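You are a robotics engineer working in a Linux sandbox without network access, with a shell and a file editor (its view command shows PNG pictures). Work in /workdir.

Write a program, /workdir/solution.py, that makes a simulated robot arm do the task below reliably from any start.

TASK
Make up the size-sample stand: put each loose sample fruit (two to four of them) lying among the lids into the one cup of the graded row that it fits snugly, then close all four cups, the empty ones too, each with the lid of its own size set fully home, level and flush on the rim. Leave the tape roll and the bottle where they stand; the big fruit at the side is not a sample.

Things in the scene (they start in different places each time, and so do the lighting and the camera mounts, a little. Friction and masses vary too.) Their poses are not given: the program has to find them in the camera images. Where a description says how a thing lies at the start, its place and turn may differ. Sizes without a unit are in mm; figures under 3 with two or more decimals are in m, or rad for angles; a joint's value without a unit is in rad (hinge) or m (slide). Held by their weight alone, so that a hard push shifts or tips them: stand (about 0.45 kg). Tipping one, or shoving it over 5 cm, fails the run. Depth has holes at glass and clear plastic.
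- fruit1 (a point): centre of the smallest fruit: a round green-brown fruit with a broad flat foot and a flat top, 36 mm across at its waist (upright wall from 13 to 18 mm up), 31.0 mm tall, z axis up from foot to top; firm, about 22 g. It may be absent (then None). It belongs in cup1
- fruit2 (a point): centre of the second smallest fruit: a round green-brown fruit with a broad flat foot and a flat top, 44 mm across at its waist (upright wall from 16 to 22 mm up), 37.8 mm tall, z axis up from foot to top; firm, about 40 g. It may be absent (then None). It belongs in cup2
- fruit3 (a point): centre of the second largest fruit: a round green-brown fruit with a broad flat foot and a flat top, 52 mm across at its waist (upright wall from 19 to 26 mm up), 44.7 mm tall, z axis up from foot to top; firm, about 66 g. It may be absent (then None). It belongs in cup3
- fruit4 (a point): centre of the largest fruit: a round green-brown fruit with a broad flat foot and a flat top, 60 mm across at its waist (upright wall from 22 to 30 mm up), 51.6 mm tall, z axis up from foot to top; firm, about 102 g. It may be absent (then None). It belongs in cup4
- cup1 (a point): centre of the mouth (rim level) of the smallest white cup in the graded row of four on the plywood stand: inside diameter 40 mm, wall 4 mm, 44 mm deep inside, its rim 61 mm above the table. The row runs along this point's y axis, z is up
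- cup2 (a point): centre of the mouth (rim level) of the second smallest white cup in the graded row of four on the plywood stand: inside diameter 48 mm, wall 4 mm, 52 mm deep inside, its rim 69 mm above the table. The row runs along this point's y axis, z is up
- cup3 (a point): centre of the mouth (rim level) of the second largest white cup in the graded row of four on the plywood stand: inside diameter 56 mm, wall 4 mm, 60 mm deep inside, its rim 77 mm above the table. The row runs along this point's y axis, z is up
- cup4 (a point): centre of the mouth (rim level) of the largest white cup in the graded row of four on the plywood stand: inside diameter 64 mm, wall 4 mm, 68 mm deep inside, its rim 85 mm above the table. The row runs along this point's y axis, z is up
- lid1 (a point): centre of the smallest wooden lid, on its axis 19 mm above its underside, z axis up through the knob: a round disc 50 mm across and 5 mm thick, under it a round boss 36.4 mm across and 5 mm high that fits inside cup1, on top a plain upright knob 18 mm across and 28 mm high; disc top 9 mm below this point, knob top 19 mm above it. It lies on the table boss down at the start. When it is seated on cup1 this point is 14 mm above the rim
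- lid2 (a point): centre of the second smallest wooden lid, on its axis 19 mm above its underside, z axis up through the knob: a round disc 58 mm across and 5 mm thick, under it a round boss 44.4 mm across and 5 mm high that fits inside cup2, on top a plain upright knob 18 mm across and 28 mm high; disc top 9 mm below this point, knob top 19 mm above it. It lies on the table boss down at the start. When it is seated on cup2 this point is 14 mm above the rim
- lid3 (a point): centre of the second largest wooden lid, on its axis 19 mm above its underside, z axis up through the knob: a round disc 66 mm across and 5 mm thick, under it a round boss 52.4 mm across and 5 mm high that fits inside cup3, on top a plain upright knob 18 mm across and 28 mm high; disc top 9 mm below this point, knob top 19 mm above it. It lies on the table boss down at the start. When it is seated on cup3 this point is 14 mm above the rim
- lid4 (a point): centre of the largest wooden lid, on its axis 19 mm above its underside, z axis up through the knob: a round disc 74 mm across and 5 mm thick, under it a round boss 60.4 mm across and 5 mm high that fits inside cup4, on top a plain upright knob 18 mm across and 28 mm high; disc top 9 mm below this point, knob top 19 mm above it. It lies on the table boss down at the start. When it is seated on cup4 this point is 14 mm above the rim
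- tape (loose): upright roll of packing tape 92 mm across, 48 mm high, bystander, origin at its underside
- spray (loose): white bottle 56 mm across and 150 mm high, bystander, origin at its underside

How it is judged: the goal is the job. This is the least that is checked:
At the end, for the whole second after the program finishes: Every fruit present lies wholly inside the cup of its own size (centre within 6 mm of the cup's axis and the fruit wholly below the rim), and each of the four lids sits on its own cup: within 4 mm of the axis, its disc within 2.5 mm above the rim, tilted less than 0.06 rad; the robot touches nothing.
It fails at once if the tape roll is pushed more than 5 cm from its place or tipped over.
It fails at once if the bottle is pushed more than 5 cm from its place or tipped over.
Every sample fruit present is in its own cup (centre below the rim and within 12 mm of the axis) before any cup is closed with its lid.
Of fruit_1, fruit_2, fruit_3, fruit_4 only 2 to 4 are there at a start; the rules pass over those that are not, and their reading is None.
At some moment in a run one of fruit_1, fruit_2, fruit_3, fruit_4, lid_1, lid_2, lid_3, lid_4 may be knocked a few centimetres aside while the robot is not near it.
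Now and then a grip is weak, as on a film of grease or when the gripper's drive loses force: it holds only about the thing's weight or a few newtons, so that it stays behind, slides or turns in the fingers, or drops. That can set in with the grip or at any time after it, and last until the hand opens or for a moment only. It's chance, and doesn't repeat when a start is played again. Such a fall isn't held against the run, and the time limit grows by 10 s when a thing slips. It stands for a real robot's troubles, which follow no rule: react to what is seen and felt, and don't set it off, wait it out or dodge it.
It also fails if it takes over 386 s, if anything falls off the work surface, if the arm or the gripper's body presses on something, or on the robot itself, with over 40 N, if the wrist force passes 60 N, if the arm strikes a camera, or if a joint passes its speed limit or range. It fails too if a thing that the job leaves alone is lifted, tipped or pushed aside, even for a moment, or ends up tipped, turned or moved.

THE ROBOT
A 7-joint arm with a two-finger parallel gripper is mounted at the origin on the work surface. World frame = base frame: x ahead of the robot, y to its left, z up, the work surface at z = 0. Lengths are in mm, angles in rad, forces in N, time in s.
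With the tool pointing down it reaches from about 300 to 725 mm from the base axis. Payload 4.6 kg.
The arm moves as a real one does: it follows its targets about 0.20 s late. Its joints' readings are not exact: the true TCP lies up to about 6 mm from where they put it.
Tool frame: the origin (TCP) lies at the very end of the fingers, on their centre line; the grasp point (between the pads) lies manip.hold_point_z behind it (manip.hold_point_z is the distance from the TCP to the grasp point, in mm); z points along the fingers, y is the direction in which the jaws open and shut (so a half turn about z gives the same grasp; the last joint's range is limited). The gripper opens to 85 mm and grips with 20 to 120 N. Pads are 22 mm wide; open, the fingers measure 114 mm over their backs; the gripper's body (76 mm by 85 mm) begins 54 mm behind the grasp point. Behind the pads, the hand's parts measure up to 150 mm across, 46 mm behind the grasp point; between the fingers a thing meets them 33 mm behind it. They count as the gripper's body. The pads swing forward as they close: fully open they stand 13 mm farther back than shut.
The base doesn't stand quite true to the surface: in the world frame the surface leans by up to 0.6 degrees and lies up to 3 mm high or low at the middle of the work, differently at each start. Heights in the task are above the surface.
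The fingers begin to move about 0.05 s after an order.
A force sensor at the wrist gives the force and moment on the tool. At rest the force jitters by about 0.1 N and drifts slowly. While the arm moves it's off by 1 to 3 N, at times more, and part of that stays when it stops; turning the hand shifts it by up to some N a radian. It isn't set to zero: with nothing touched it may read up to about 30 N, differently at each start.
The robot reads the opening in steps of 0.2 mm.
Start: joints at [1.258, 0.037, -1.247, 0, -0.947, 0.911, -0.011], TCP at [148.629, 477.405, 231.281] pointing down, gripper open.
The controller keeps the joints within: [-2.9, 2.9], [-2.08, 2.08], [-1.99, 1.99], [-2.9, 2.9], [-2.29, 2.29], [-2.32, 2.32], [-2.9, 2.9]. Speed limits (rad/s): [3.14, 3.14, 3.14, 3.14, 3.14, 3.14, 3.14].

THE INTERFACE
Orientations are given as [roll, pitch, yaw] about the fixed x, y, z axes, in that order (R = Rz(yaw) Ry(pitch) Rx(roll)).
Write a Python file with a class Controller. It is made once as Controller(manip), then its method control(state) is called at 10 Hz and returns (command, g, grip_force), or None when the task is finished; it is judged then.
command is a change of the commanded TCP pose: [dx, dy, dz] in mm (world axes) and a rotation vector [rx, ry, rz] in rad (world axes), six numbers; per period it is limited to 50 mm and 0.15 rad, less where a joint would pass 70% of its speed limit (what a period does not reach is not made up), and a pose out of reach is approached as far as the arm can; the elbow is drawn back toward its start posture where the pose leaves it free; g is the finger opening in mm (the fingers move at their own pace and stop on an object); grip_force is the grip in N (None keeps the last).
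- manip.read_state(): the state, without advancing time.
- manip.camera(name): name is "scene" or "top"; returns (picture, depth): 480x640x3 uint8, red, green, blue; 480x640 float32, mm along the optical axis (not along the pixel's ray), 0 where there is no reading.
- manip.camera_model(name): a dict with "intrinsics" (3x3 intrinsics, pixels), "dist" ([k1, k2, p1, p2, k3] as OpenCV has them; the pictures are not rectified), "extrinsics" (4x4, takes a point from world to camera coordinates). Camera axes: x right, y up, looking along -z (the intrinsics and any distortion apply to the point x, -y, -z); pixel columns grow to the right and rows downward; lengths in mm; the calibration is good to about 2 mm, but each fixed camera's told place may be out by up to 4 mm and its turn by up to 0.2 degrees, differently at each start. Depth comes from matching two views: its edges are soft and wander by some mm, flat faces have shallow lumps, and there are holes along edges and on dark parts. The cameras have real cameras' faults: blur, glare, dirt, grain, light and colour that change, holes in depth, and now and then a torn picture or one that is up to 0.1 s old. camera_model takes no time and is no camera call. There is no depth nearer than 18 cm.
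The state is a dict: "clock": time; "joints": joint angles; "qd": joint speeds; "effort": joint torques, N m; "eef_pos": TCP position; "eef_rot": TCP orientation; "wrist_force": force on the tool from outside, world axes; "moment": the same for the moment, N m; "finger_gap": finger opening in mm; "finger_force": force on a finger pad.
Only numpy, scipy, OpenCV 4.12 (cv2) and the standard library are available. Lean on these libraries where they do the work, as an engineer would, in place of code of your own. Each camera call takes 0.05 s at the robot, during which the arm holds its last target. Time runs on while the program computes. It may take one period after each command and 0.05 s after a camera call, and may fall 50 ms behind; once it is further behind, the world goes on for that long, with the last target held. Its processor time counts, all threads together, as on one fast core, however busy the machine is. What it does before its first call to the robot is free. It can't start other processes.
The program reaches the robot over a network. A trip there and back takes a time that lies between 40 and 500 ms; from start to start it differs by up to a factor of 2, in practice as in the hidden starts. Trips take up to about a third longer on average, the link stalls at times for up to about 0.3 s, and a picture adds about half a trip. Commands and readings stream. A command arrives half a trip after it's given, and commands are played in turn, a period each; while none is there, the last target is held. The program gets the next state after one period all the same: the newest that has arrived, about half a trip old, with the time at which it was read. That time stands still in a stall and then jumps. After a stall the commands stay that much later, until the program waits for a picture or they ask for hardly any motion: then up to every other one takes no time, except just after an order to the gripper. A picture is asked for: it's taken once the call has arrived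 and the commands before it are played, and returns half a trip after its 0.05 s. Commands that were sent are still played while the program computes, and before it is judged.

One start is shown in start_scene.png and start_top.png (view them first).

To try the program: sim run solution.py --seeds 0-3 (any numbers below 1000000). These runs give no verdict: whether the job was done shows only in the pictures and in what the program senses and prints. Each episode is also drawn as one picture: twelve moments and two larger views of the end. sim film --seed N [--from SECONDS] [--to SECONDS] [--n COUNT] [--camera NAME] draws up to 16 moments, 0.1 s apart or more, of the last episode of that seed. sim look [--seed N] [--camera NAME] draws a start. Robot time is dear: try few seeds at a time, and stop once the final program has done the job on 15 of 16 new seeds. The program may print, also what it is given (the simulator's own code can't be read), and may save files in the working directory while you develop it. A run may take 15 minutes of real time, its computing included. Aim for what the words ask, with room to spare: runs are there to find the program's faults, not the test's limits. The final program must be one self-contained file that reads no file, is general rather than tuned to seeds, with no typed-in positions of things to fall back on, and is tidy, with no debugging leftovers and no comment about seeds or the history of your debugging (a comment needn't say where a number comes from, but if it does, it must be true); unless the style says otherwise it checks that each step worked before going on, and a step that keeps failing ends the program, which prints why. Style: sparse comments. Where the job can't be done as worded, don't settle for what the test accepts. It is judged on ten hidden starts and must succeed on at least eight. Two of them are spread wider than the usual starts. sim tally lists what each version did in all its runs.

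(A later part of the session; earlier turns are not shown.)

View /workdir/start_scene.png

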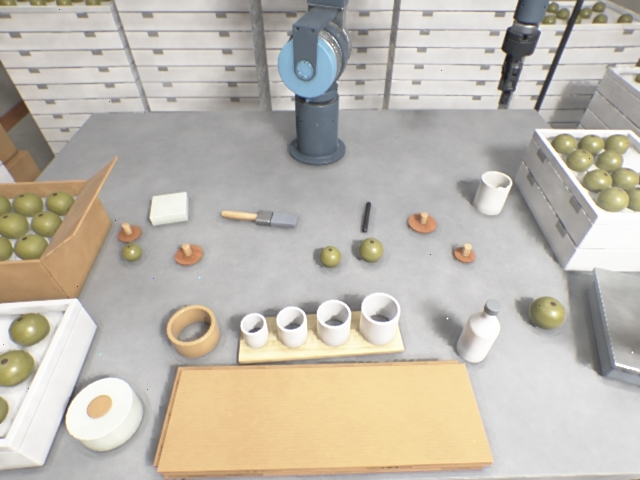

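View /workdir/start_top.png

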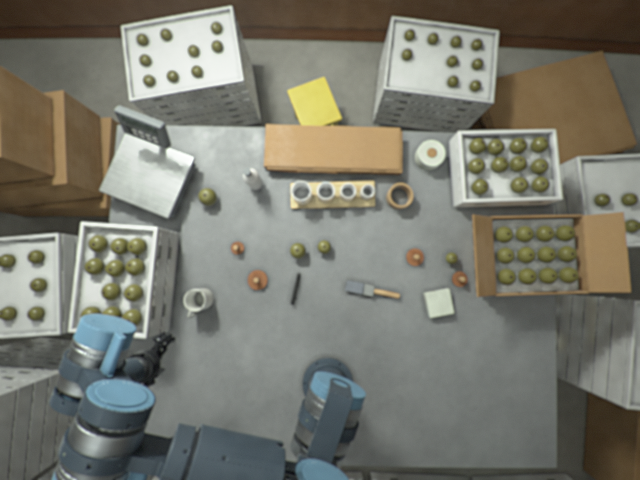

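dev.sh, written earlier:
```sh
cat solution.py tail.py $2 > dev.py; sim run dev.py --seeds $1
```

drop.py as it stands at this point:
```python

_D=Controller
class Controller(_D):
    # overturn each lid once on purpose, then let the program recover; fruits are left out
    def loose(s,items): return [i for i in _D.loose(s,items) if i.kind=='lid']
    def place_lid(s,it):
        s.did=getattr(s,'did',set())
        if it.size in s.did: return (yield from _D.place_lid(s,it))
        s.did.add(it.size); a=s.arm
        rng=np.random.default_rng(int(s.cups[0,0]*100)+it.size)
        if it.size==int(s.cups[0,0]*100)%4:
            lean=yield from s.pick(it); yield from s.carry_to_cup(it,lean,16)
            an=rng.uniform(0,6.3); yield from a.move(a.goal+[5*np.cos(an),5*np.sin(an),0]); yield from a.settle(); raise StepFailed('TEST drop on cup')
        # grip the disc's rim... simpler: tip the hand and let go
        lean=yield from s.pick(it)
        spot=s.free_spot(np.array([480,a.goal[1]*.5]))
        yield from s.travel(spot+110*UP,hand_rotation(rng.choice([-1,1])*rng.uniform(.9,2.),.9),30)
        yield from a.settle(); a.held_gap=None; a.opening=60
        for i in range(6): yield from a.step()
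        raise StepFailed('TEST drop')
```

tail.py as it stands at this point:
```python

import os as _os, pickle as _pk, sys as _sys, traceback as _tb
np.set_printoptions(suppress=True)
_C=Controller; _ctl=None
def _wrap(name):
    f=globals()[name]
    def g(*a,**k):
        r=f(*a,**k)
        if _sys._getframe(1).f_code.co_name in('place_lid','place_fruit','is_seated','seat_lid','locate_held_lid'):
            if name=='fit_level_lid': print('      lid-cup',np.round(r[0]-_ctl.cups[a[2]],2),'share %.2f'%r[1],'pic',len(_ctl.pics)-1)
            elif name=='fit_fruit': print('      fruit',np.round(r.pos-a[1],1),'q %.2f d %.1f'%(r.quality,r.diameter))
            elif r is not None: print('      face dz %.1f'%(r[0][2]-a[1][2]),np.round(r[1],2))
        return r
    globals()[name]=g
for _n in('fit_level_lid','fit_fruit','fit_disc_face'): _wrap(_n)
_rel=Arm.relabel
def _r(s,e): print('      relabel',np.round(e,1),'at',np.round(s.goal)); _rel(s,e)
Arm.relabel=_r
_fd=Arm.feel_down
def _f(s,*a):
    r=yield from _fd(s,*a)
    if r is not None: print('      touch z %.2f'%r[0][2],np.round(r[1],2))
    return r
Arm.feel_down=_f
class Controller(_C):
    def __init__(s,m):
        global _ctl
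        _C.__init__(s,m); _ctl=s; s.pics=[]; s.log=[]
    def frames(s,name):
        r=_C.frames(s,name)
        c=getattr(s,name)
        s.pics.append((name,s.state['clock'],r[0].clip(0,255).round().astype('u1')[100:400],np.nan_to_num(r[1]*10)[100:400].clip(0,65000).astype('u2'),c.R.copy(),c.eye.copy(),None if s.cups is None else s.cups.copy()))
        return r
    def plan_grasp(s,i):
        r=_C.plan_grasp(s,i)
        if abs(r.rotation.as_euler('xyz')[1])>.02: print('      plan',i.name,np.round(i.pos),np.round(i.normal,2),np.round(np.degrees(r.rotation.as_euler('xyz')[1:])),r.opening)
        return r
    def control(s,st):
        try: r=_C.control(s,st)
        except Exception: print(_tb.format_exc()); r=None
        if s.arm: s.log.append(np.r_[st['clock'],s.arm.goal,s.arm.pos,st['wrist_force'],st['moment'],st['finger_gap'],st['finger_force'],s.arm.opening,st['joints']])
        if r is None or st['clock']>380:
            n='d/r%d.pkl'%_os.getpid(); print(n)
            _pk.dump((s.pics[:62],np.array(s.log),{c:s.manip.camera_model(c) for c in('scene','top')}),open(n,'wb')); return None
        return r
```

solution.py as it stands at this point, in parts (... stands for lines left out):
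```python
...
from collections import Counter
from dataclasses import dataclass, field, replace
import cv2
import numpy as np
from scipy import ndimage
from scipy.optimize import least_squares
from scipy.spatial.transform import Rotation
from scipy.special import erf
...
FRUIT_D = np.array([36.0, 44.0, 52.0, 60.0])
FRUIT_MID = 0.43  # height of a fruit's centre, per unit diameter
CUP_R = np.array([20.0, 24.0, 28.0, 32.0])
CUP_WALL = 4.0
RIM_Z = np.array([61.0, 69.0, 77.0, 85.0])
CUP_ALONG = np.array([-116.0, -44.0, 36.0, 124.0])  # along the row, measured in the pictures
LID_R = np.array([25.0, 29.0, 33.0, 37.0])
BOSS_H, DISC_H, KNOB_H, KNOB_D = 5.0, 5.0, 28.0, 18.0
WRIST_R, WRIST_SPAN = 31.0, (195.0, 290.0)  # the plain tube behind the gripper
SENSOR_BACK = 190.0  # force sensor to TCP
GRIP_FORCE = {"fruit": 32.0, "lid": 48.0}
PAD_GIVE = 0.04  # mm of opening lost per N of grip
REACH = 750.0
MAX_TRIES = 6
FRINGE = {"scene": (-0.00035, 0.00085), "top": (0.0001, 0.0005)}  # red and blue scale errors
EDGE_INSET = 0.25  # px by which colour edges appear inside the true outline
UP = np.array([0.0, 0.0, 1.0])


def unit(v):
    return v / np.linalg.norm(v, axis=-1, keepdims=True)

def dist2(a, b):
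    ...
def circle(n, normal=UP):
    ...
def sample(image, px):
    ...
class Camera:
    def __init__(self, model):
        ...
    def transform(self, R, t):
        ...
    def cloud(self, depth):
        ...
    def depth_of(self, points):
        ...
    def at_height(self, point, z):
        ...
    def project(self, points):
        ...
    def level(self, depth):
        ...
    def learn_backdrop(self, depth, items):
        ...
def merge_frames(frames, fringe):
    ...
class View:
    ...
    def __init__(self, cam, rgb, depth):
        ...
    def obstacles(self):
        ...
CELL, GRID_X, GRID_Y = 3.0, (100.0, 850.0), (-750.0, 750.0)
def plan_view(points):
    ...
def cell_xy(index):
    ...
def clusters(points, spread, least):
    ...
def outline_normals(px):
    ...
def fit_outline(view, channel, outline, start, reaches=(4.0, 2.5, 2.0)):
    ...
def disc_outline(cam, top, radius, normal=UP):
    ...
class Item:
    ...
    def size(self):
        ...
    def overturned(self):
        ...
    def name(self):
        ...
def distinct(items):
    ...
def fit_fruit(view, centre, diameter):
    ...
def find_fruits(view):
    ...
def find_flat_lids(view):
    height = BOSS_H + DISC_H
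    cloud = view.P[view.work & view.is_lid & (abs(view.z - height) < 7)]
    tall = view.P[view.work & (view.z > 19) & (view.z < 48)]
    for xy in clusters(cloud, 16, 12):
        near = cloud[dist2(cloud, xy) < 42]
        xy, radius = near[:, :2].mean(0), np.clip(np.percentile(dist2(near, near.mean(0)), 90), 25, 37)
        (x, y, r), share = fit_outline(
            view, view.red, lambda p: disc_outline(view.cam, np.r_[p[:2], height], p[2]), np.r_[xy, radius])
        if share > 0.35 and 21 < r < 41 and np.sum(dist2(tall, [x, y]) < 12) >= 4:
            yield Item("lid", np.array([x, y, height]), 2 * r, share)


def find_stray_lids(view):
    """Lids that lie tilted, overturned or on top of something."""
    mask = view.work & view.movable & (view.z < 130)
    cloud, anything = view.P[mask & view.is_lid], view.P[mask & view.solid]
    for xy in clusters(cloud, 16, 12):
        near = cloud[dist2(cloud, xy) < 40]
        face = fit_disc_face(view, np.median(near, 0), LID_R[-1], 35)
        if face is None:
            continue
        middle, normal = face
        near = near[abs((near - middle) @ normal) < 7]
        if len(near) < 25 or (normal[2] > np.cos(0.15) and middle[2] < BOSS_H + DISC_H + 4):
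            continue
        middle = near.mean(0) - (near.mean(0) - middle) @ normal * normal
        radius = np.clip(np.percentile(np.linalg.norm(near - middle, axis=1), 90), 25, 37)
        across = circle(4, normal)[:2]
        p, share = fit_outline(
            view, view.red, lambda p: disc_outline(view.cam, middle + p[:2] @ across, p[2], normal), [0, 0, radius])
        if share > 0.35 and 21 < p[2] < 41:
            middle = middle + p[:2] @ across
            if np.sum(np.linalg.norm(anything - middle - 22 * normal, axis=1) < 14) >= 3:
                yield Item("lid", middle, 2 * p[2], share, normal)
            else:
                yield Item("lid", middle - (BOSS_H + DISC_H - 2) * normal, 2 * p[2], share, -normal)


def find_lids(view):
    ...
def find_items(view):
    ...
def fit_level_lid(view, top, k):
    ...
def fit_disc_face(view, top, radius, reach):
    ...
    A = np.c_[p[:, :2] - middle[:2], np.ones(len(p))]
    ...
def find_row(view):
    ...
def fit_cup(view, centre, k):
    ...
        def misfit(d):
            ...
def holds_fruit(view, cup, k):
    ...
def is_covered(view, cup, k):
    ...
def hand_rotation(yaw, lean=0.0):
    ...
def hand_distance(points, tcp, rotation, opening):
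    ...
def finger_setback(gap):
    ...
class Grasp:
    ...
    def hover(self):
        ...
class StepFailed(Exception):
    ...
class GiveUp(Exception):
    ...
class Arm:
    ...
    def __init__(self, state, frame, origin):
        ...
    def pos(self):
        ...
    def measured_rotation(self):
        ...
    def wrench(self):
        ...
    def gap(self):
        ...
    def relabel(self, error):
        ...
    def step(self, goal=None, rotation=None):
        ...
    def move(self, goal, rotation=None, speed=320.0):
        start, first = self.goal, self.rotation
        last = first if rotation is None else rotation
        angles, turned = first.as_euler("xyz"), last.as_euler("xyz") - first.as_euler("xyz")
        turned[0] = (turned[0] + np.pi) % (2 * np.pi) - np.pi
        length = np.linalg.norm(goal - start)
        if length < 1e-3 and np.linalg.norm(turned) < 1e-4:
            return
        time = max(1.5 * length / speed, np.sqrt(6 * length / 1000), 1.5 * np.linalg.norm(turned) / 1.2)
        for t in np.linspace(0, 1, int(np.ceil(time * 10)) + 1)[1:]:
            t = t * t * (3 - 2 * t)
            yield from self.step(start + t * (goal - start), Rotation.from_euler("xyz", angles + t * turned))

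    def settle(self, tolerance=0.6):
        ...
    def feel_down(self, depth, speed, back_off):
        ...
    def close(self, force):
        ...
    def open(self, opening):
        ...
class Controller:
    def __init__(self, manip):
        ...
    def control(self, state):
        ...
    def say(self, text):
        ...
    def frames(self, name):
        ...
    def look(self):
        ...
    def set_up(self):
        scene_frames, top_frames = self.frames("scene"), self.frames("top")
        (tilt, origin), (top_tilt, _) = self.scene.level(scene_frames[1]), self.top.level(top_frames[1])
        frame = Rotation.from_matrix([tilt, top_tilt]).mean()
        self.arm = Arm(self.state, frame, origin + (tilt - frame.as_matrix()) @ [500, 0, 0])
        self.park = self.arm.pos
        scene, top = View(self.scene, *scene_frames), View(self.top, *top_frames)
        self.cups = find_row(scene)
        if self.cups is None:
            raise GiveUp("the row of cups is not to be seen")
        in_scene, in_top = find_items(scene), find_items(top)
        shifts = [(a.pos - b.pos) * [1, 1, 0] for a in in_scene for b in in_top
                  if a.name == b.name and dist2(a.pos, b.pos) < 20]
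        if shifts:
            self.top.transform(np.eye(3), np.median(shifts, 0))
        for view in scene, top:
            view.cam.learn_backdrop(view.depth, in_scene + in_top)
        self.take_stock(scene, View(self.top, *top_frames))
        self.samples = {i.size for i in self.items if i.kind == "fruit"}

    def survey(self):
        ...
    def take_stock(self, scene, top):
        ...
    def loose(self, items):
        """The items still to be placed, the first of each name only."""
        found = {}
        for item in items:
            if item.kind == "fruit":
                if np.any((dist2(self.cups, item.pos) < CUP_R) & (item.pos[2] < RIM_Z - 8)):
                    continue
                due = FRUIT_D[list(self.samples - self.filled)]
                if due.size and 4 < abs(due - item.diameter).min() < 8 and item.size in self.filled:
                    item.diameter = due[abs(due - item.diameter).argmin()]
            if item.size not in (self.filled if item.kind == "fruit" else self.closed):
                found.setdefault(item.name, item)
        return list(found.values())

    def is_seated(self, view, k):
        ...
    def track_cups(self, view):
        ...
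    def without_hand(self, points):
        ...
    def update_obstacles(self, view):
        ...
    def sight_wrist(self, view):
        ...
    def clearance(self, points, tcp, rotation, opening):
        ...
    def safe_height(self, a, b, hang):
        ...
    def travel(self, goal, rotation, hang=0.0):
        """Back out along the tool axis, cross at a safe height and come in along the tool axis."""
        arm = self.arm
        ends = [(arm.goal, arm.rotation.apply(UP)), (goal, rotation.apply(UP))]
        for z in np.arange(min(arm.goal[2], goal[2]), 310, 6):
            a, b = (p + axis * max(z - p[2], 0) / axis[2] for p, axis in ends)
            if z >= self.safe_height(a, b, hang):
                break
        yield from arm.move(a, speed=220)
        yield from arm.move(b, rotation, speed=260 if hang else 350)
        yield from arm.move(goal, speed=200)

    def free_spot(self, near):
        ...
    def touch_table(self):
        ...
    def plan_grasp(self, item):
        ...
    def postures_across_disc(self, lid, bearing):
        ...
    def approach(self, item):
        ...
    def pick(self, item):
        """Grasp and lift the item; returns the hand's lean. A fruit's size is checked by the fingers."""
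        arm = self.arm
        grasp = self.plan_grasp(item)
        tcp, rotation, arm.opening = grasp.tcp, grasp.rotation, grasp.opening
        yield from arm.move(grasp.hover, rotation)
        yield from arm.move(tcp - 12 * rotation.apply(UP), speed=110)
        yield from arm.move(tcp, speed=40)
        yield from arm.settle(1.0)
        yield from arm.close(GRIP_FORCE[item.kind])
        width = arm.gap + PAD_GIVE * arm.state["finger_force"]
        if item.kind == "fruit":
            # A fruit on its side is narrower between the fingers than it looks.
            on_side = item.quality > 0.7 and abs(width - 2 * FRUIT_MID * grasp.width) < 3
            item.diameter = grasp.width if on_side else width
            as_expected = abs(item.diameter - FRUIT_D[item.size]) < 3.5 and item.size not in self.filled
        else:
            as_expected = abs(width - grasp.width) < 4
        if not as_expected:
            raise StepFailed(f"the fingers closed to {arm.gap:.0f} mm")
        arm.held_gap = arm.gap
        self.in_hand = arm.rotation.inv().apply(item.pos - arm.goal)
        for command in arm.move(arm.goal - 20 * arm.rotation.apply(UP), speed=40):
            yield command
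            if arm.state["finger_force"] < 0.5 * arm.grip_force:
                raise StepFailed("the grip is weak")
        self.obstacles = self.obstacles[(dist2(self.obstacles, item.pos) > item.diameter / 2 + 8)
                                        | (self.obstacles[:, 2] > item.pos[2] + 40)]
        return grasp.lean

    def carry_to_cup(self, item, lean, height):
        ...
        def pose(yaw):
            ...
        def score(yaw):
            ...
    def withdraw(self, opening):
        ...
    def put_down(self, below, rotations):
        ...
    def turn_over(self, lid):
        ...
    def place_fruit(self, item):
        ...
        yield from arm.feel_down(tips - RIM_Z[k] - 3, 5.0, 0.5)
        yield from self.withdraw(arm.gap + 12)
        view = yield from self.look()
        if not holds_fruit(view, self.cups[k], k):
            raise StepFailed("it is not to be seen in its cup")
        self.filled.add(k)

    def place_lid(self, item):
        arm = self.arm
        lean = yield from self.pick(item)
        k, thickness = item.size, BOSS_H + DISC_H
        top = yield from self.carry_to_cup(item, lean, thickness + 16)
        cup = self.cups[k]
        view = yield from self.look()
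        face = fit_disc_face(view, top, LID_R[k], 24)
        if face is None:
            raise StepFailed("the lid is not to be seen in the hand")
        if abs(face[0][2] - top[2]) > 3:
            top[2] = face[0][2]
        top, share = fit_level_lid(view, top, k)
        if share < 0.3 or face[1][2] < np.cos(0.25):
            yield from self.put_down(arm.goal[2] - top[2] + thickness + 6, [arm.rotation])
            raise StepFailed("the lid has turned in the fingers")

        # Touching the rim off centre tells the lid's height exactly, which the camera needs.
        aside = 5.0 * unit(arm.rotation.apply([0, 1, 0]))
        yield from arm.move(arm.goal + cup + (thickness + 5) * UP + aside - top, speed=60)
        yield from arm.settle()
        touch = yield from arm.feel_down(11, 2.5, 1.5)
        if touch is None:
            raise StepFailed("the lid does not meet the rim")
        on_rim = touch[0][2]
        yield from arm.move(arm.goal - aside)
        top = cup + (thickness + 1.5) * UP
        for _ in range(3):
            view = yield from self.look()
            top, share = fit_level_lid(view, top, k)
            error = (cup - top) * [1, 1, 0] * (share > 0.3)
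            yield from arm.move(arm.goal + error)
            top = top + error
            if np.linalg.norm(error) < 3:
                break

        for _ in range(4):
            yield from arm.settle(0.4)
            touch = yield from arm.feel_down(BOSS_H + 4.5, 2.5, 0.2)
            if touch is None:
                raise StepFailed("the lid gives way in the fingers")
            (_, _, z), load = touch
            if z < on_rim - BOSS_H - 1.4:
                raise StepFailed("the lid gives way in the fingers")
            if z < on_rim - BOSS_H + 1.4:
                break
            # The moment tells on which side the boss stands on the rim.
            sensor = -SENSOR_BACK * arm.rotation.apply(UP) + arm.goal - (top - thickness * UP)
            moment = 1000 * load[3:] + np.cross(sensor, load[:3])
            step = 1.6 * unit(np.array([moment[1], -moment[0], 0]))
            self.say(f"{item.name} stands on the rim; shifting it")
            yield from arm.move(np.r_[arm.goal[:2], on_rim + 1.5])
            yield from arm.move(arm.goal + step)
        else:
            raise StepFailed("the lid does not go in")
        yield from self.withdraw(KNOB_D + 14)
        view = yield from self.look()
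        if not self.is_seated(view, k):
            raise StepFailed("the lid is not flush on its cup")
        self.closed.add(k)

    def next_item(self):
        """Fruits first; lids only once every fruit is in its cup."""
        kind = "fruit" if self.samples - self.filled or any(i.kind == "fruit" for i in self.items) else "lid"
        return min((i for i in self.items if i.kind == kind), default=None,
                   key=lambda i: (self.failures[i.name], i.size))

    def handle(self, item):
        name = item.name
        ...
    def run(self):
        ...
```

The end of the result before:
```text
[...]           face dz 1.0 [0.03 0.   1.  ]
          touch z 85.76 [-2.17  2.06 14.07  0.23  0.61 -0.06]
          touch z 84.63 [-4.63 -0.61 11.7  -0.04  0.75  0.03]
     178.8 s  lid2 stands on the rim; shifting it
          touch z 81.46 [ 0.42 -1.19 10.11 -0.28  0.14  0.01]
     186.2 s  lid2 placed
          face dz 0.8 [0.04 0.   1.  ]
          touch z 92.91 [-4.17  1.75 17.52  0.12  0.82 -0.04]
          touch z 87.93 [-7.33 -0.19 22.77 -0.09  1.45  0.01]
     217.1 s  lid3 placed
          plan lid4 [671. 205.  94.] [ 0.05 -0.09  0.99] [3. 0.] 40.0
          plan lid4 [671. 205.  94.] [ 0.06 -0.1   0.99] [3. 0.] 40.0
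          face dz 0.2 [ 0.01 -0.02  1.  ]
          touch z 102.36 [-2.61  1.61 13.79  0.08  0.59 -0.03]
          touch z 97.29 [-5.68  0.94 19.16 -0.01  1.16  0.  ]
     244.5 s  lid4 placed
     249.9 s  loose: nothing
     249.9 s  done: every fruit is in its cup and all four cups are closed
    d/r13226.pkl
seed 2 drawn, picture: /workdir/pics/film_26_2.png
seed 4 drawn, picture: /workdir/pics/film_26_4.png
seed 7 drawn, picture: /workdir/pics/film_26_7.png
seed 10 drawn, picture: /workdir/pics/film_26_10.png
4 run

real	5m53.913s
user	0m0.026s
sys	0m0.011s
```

```bash
cd /workdir; python3 - <<'E'
exec(open('ed.py').read())
R("""        yield from arm.move(grasp.hover, rotation)
""","""        if (rotation * arm.rotation.inv()).magnitude() > 0.15:
            yield from self.travel(grasp.hover, rotation)
            yield from arm.settle(2.0)
        yield from arm.move(grasp.hover, rotation)
""")
R("""        yield from arm.move(goal, speed=200)

""","""        # Leaning or stretched, the arm may have fallen short of its commands.
        if any(axis[2] > -0.99 or dist2(p, UP) > 700 for p, axis in ends):
            yield from arm.settle(4.0)
        yield from arm.move(goal, speed=200)

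""")
R("        time = max(1.5 * length / speed, np.sqrt(6 * length / 1000), 1.5 * np.linalg.norm(turned) / 1.2)",
"""        turn_rate = 1.2 - 0.7 * min(max(abs(angles[1]), abs(angles[1] + turned[1])), 0.8)
        time = max(1.5 * length / speed, np.sqrt(6 * length / ACCELERATION), 1.5 * np.linalg.norm(turned) / turn_rate)""")
R("MAX_TRIES = 6\n","MAX_TRIES = 6\nACCELERATION = 1000.0\n")
R("        in_scene, in_top = find_items(scene), find_items(top)","        in_scene, in_top = find_items(scene), [i for i in find_items(top) if i.quality > 0.6]")
R("            else:\n                yield Item(\"lid\", middle - (","            elif share > 0.55:\n                yield Item(\"lid\", middle - (")
R("(self.filled if item.kind == \"fruit\" else self.closed)","self.closed | (self.filled if item.kind == \"fruit\" else set())")
between("    def place_lid","    def next_item",'''    def place_lid(self, item):
        arm, k = self.arm, item.size
        lean = yield from self.pick(item)
        top = yield from self.carry_to_cup(item, lean, LID_H + 16)
        view = yield from self.look()
        face = fit_disc_face(view, top, LID_R[k], 24)
        if face is not None:
            if face[1][2] < np.cos(0.3):
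                yield from self.put_down(arm.goal[2] - face[0][2] + LID_H + 6, [arm.rotation])
                raise StepFailed("it has turned in the fingers")
            if abs(face[0][2] - top[2]) > 3:
                top[2] = face[0][2]
        seen, share = fit_level_lid(view, top, k)
        on_rim = yield from self.centre_lid(seen if share > 0.3 else top, k)
        yield from self.seat_lid(on_rim, k)
        yield from self.withdraw(KNOB_D + 14)
        view = yield from self.look()
        if not self.is_seated(view, k):
            raise StepFailed("it is not flush on its cup")
        self.closed.add(k)

    def centre_lid(self, top, k):
        """Touch the rim off centre, which fixes the lid's height for the camera, then centre it.

        Returns the TCP height at which the boss meets the rim.
        """
        arm, cup = self.arm, self.cups[k]
        aside = 5.0 * arm.rotation.apply([0, 1, 0])
        yield from arm.move(arm.goal + cup + (LID_H + 5) * UP + aside - top, speed=60)
        yield from arm.settle()
        touch = yield from arm.feel_down(11, 2.5, 1.5)
        if touch is None:
            raise StepFailed("it does not meet the rim firmly")
        yield from arm.move(arm.goal - aside)
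        for _ in range(3):
            view = yield from self.look()
            top, share = fit_level_lid(view, cup + (LID_H + 1.5) * UP, k)
            error = (cup - top) * [1, 1, 0] * (share > 0.3)
            yield from arm.move(arm.goal + error)
            if np.linalg.norm(error) < 3:
                break
        return touch[0][2]

    def seat_lid(self, on_rim, k):
        """Press the lid home: it must come to a stop one boss height below `on_rim`."""
        arm = self.arm
        for _ in range(5):
            yield from arm.settle(0.4)
            touch = yield from arm.feel_down(BOSS_H + 4.5, 2.5, 0.2)
            if touch is None or on_rim - touch[0][2] > BOSS_H + 1.4:
                raise StepFailed("it gives way in the fingers")
            if on_rim - touch[0][2] > BOSS_H - 1.4:
                return
            # The moment about the boss tells on which side it stands on the rim.
            self.say(f"lid{k + 1} stands on the rim; shifting it")
            force, moment = touch[1][:3], 1000 * touch[1][3:]
            boss = arm.rotation.apply(self.in_hand) - LID_H * UP
            moment = moment + np.cross(-SENSOR_BACK * arm.rotation.apply(UP) - boss, force)
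            yield from arm.move(np.r_[arm.goal[:2], on_rim + 1.5])
            yield from arm.move(arm.goal + 1.6 * unit(np.array([moment[1], -moment[0], 0])))
        raise StepFailed("it does not go in")

''')
s=s.replace("(BOSS_H + DISC_H - 2)","(LID_H - 2)").replace("BOSS_H + DISC_H + 4","LID_H + 4").replace("    height = BOSS_H + DISC_H\n","").replace("abs(view.z - height)","abs(view.z - LID_H)").replace("np.r_[p[:2], height]","np.r_[p[:2], LID_H]").replace("np.array([x, y, height])","np.array([x, y, LID_H])")
R("BOSS_H, DISC_H, KNOB_H, KNOB_D = 5.0, 5.0, 28.0, 18.0\n","BOSS_H, DISC_H, KNOB_D = 5.0, 5.0, 18.0\nLID_H = BOSS_H + DISC_H\n")
save()
E
sed -i "s/'locate_held_lid'/'centre_lid'/" tail.py
cat > drop.py <<'E'

_D=Controller
class Controller(_D):
    def loose(s,items): return [i for i in _D.loose(s,items) if i.kind=='lid']
    def run(s):
        s.set_up(); yield from s.touch_table(); a=s.arm
        rng=np.random.default_rng(int(s.cups[0,0]*100))
        for k in rng.permutation(4)[:3]:
            it=[i for i in s.items if i.size==k]
            if not it or abs(it[0].pos[1])>340: continue
            try:
                it=yield from s.approach(it[0]); y=np.pi/2*np.sign(it.pos[1]); r=hand_rotation(y,.7); a.opening=40
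                tcp=it.pos+18*UP+8*r.apply(UP)
                yield from s.travel(tcp-75*r.apply(UP),r); yield from a.move(tcp,speed=80); yield from a.settle(); yield from a.close(48)
                yield from a.move(a.goal+60*UP)
                yield from s.travel(s.free_spot(np.array([480,it.pos[1]*.6]))+55*UP,hand_rotation(rng.choice([-1,1])*rng.uniform(.8,2.),-.8),50)
                yield from a.settle(); yield from s.withdraw(70)
            except StepFailed as e: print(e)
            yield from s.survey()
            for _ in range(3):
                it=[i for i in s.items if i.size==k]
                print('   state',[(i.name,i.pos.round(),i.normal.round(2),i.quality,i.from_top) for i in it])
                if not it or not it[0].overturned: break
                yield from s.handle(it[0])
E
time sh dev.sh 2,4,7,11 drop.py | grep -v -e relabel -e lid-cup
```

```text
seed 2: ran (157.73 s, 3.72 s of it while the program computed)
  peaks (forces smoothed over 0.04 s; joint_speed as a share of its limit): {'wrist_N': 25.05, 'joint_speed': 0.42}
  printed:
       0.0 s  loose: lid1 lid2 lid3 lid4
          touch z -1.50 [-5.8   1.09 24.88  0.2   1.17  0.01]
      48.7 s  loose: lid1 lid2 lid3 lid4
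       state [('lid3', array([ 416., -110.,   25.]), array([-0.07, -0.7 , -0.71]), np.float64(0.96875), False)]
          plan lid3 [ 416. -110.   25.] [-0.07 -0.7  -0.71] [ 35. -96.] 85.0
          plan lid2 [ 417. -110.   25.] [-0.11 -0.7  -0.7 ] [ 35. -99.] 80.0
      62.6 s  lid3: the fingers closed to 63 mm
      68.2 s  loose: lid1 lid2 lid3 lid4
       state [('lid3', array([ 422., -112.,   25.]), array([-0.12, -0.68, -0.72]), np.float64(0.890625), False)]
          plan lid3 [ 422. -112.   25.] [-0.12 -0.68 -0.72] [  35. -100.] 85.0
          plan lid2 [ 423. -111.   25.] [-0.13 -0.68 -0.72] [  35. -101.] 80.0
      82.5 s  lid3: the fingers closed to 62 mm
      88.1 s  loose: lid1 lid2 lid3 lid4
       state [('lid3', array([ 429., -113.,   25.]), array([-0.12, -0.71, -0.69]), np.float64(0.953125), False)]
          plan lid3 [ 429. -113.   25.] [-0.12 -0.71 -0.69] [ 35. -99.] 85.0
          plan lid3 [ 429. -113.   25.] [-0.09 -0.73 -0.68] [ 35. -97.] 85.0
          touch z 21.84 [-0.34  0.84  5.53 -0.61  0.   -0.  ]
     114.7 s  lid3: it lay overturned
     121.0 s  loose: lid1 lid2 lid3 lid4
     153.0 s  loose: lid1 lid3 lid4
       state []
    d/r4846.pkl
seed 4: ran (120.21 s, 2.89 s of it while the program computed)
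  peaks (forces smoothed over 0.04 s; joint_speed as a share of its limit): {'wrist_N': 22.5, 'joint_speed': 0.4}
  printed:
       0.0 s  loose: lid1 lid2 lid3 lid4
          touch z -6.97 [-7.07 -0.58 21.63 -0.13  1.39  0.01]
      53.3 s  loose: lid1 lid3 lid4
       state []
      83.1 s  loose: lid1 lid2 lid3 lid4
       state [('lid4', array([476., 105.,  10.]), array([0., 0., 1.]), np.float64(1.0), False)]
     114.5 s  loose: lid1 lid2 lid4
       state []
    d/r4844.pkl
seed 7: ran (113.37 s, 2.63 s of it while the program computed)
  peaks (forces smoothed over 0.04 s; joint_speed as a share of its limit): {'wrist_N': 21.08, 'joint_speed': 0.4}
  printed:
       0.0 s  loose: lid1 lid2 lid3 lid4
          touch z -6.23 [-6.64 -0.74 20.14 -0.08  1.28  0.02]
      47.1 s  loose: lid1 lid3 lid4
       state []
      78.4 s  loose: lid1 lid3 lid4
       state [('lid1', array([ 466., -132.,   10.]), array([0., 0., 1.]), np.float64(0.453125), False)]
     109.3 s  loose: lid1 lid3 lid4
       state [('lid4', array([424., -26.,  10.]), array([0., 0., 1.]), np.float64(1.0), False)]
    d/r4843.pkl
seed 11: ran (78.69 s, 1.81 s of it while the program computed)
  peaks (forces smoothed over 0.04 s; joint_speed as a share of its limit): {'wrist_N': 18.14, 'joint_speed': 0.44}
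  printed:
       0.0 s  loose: lid1 lid2 lid3 lid4
          touch z -5.70 [-5.21  1.27 17.18  0.17  1.06 -0.  ]
      44.0 s  loose: lid1 lid3 lid4
       state []
      74.3 s  loose: lid1 lid3 lid4
       state [('lid1', array([ 417., -172.,   10.]), array([0., 0., 1.]), np.float64(0.859375), False)]
    d/r4847.pkl
seed 2 drawn, picture: /workdir/pics/film_30_2.png
seed 4 drawn, picture: /workdir/pics/film_30_4.png
seed 7 drawn, picture: /workdir/pics/film_30_7.png
seed 11 drawn, picture: /workdir/pics/film_30_11.png
4 run

real	2m23.376s
user	0m0.034s
sys	0m0.006s
```

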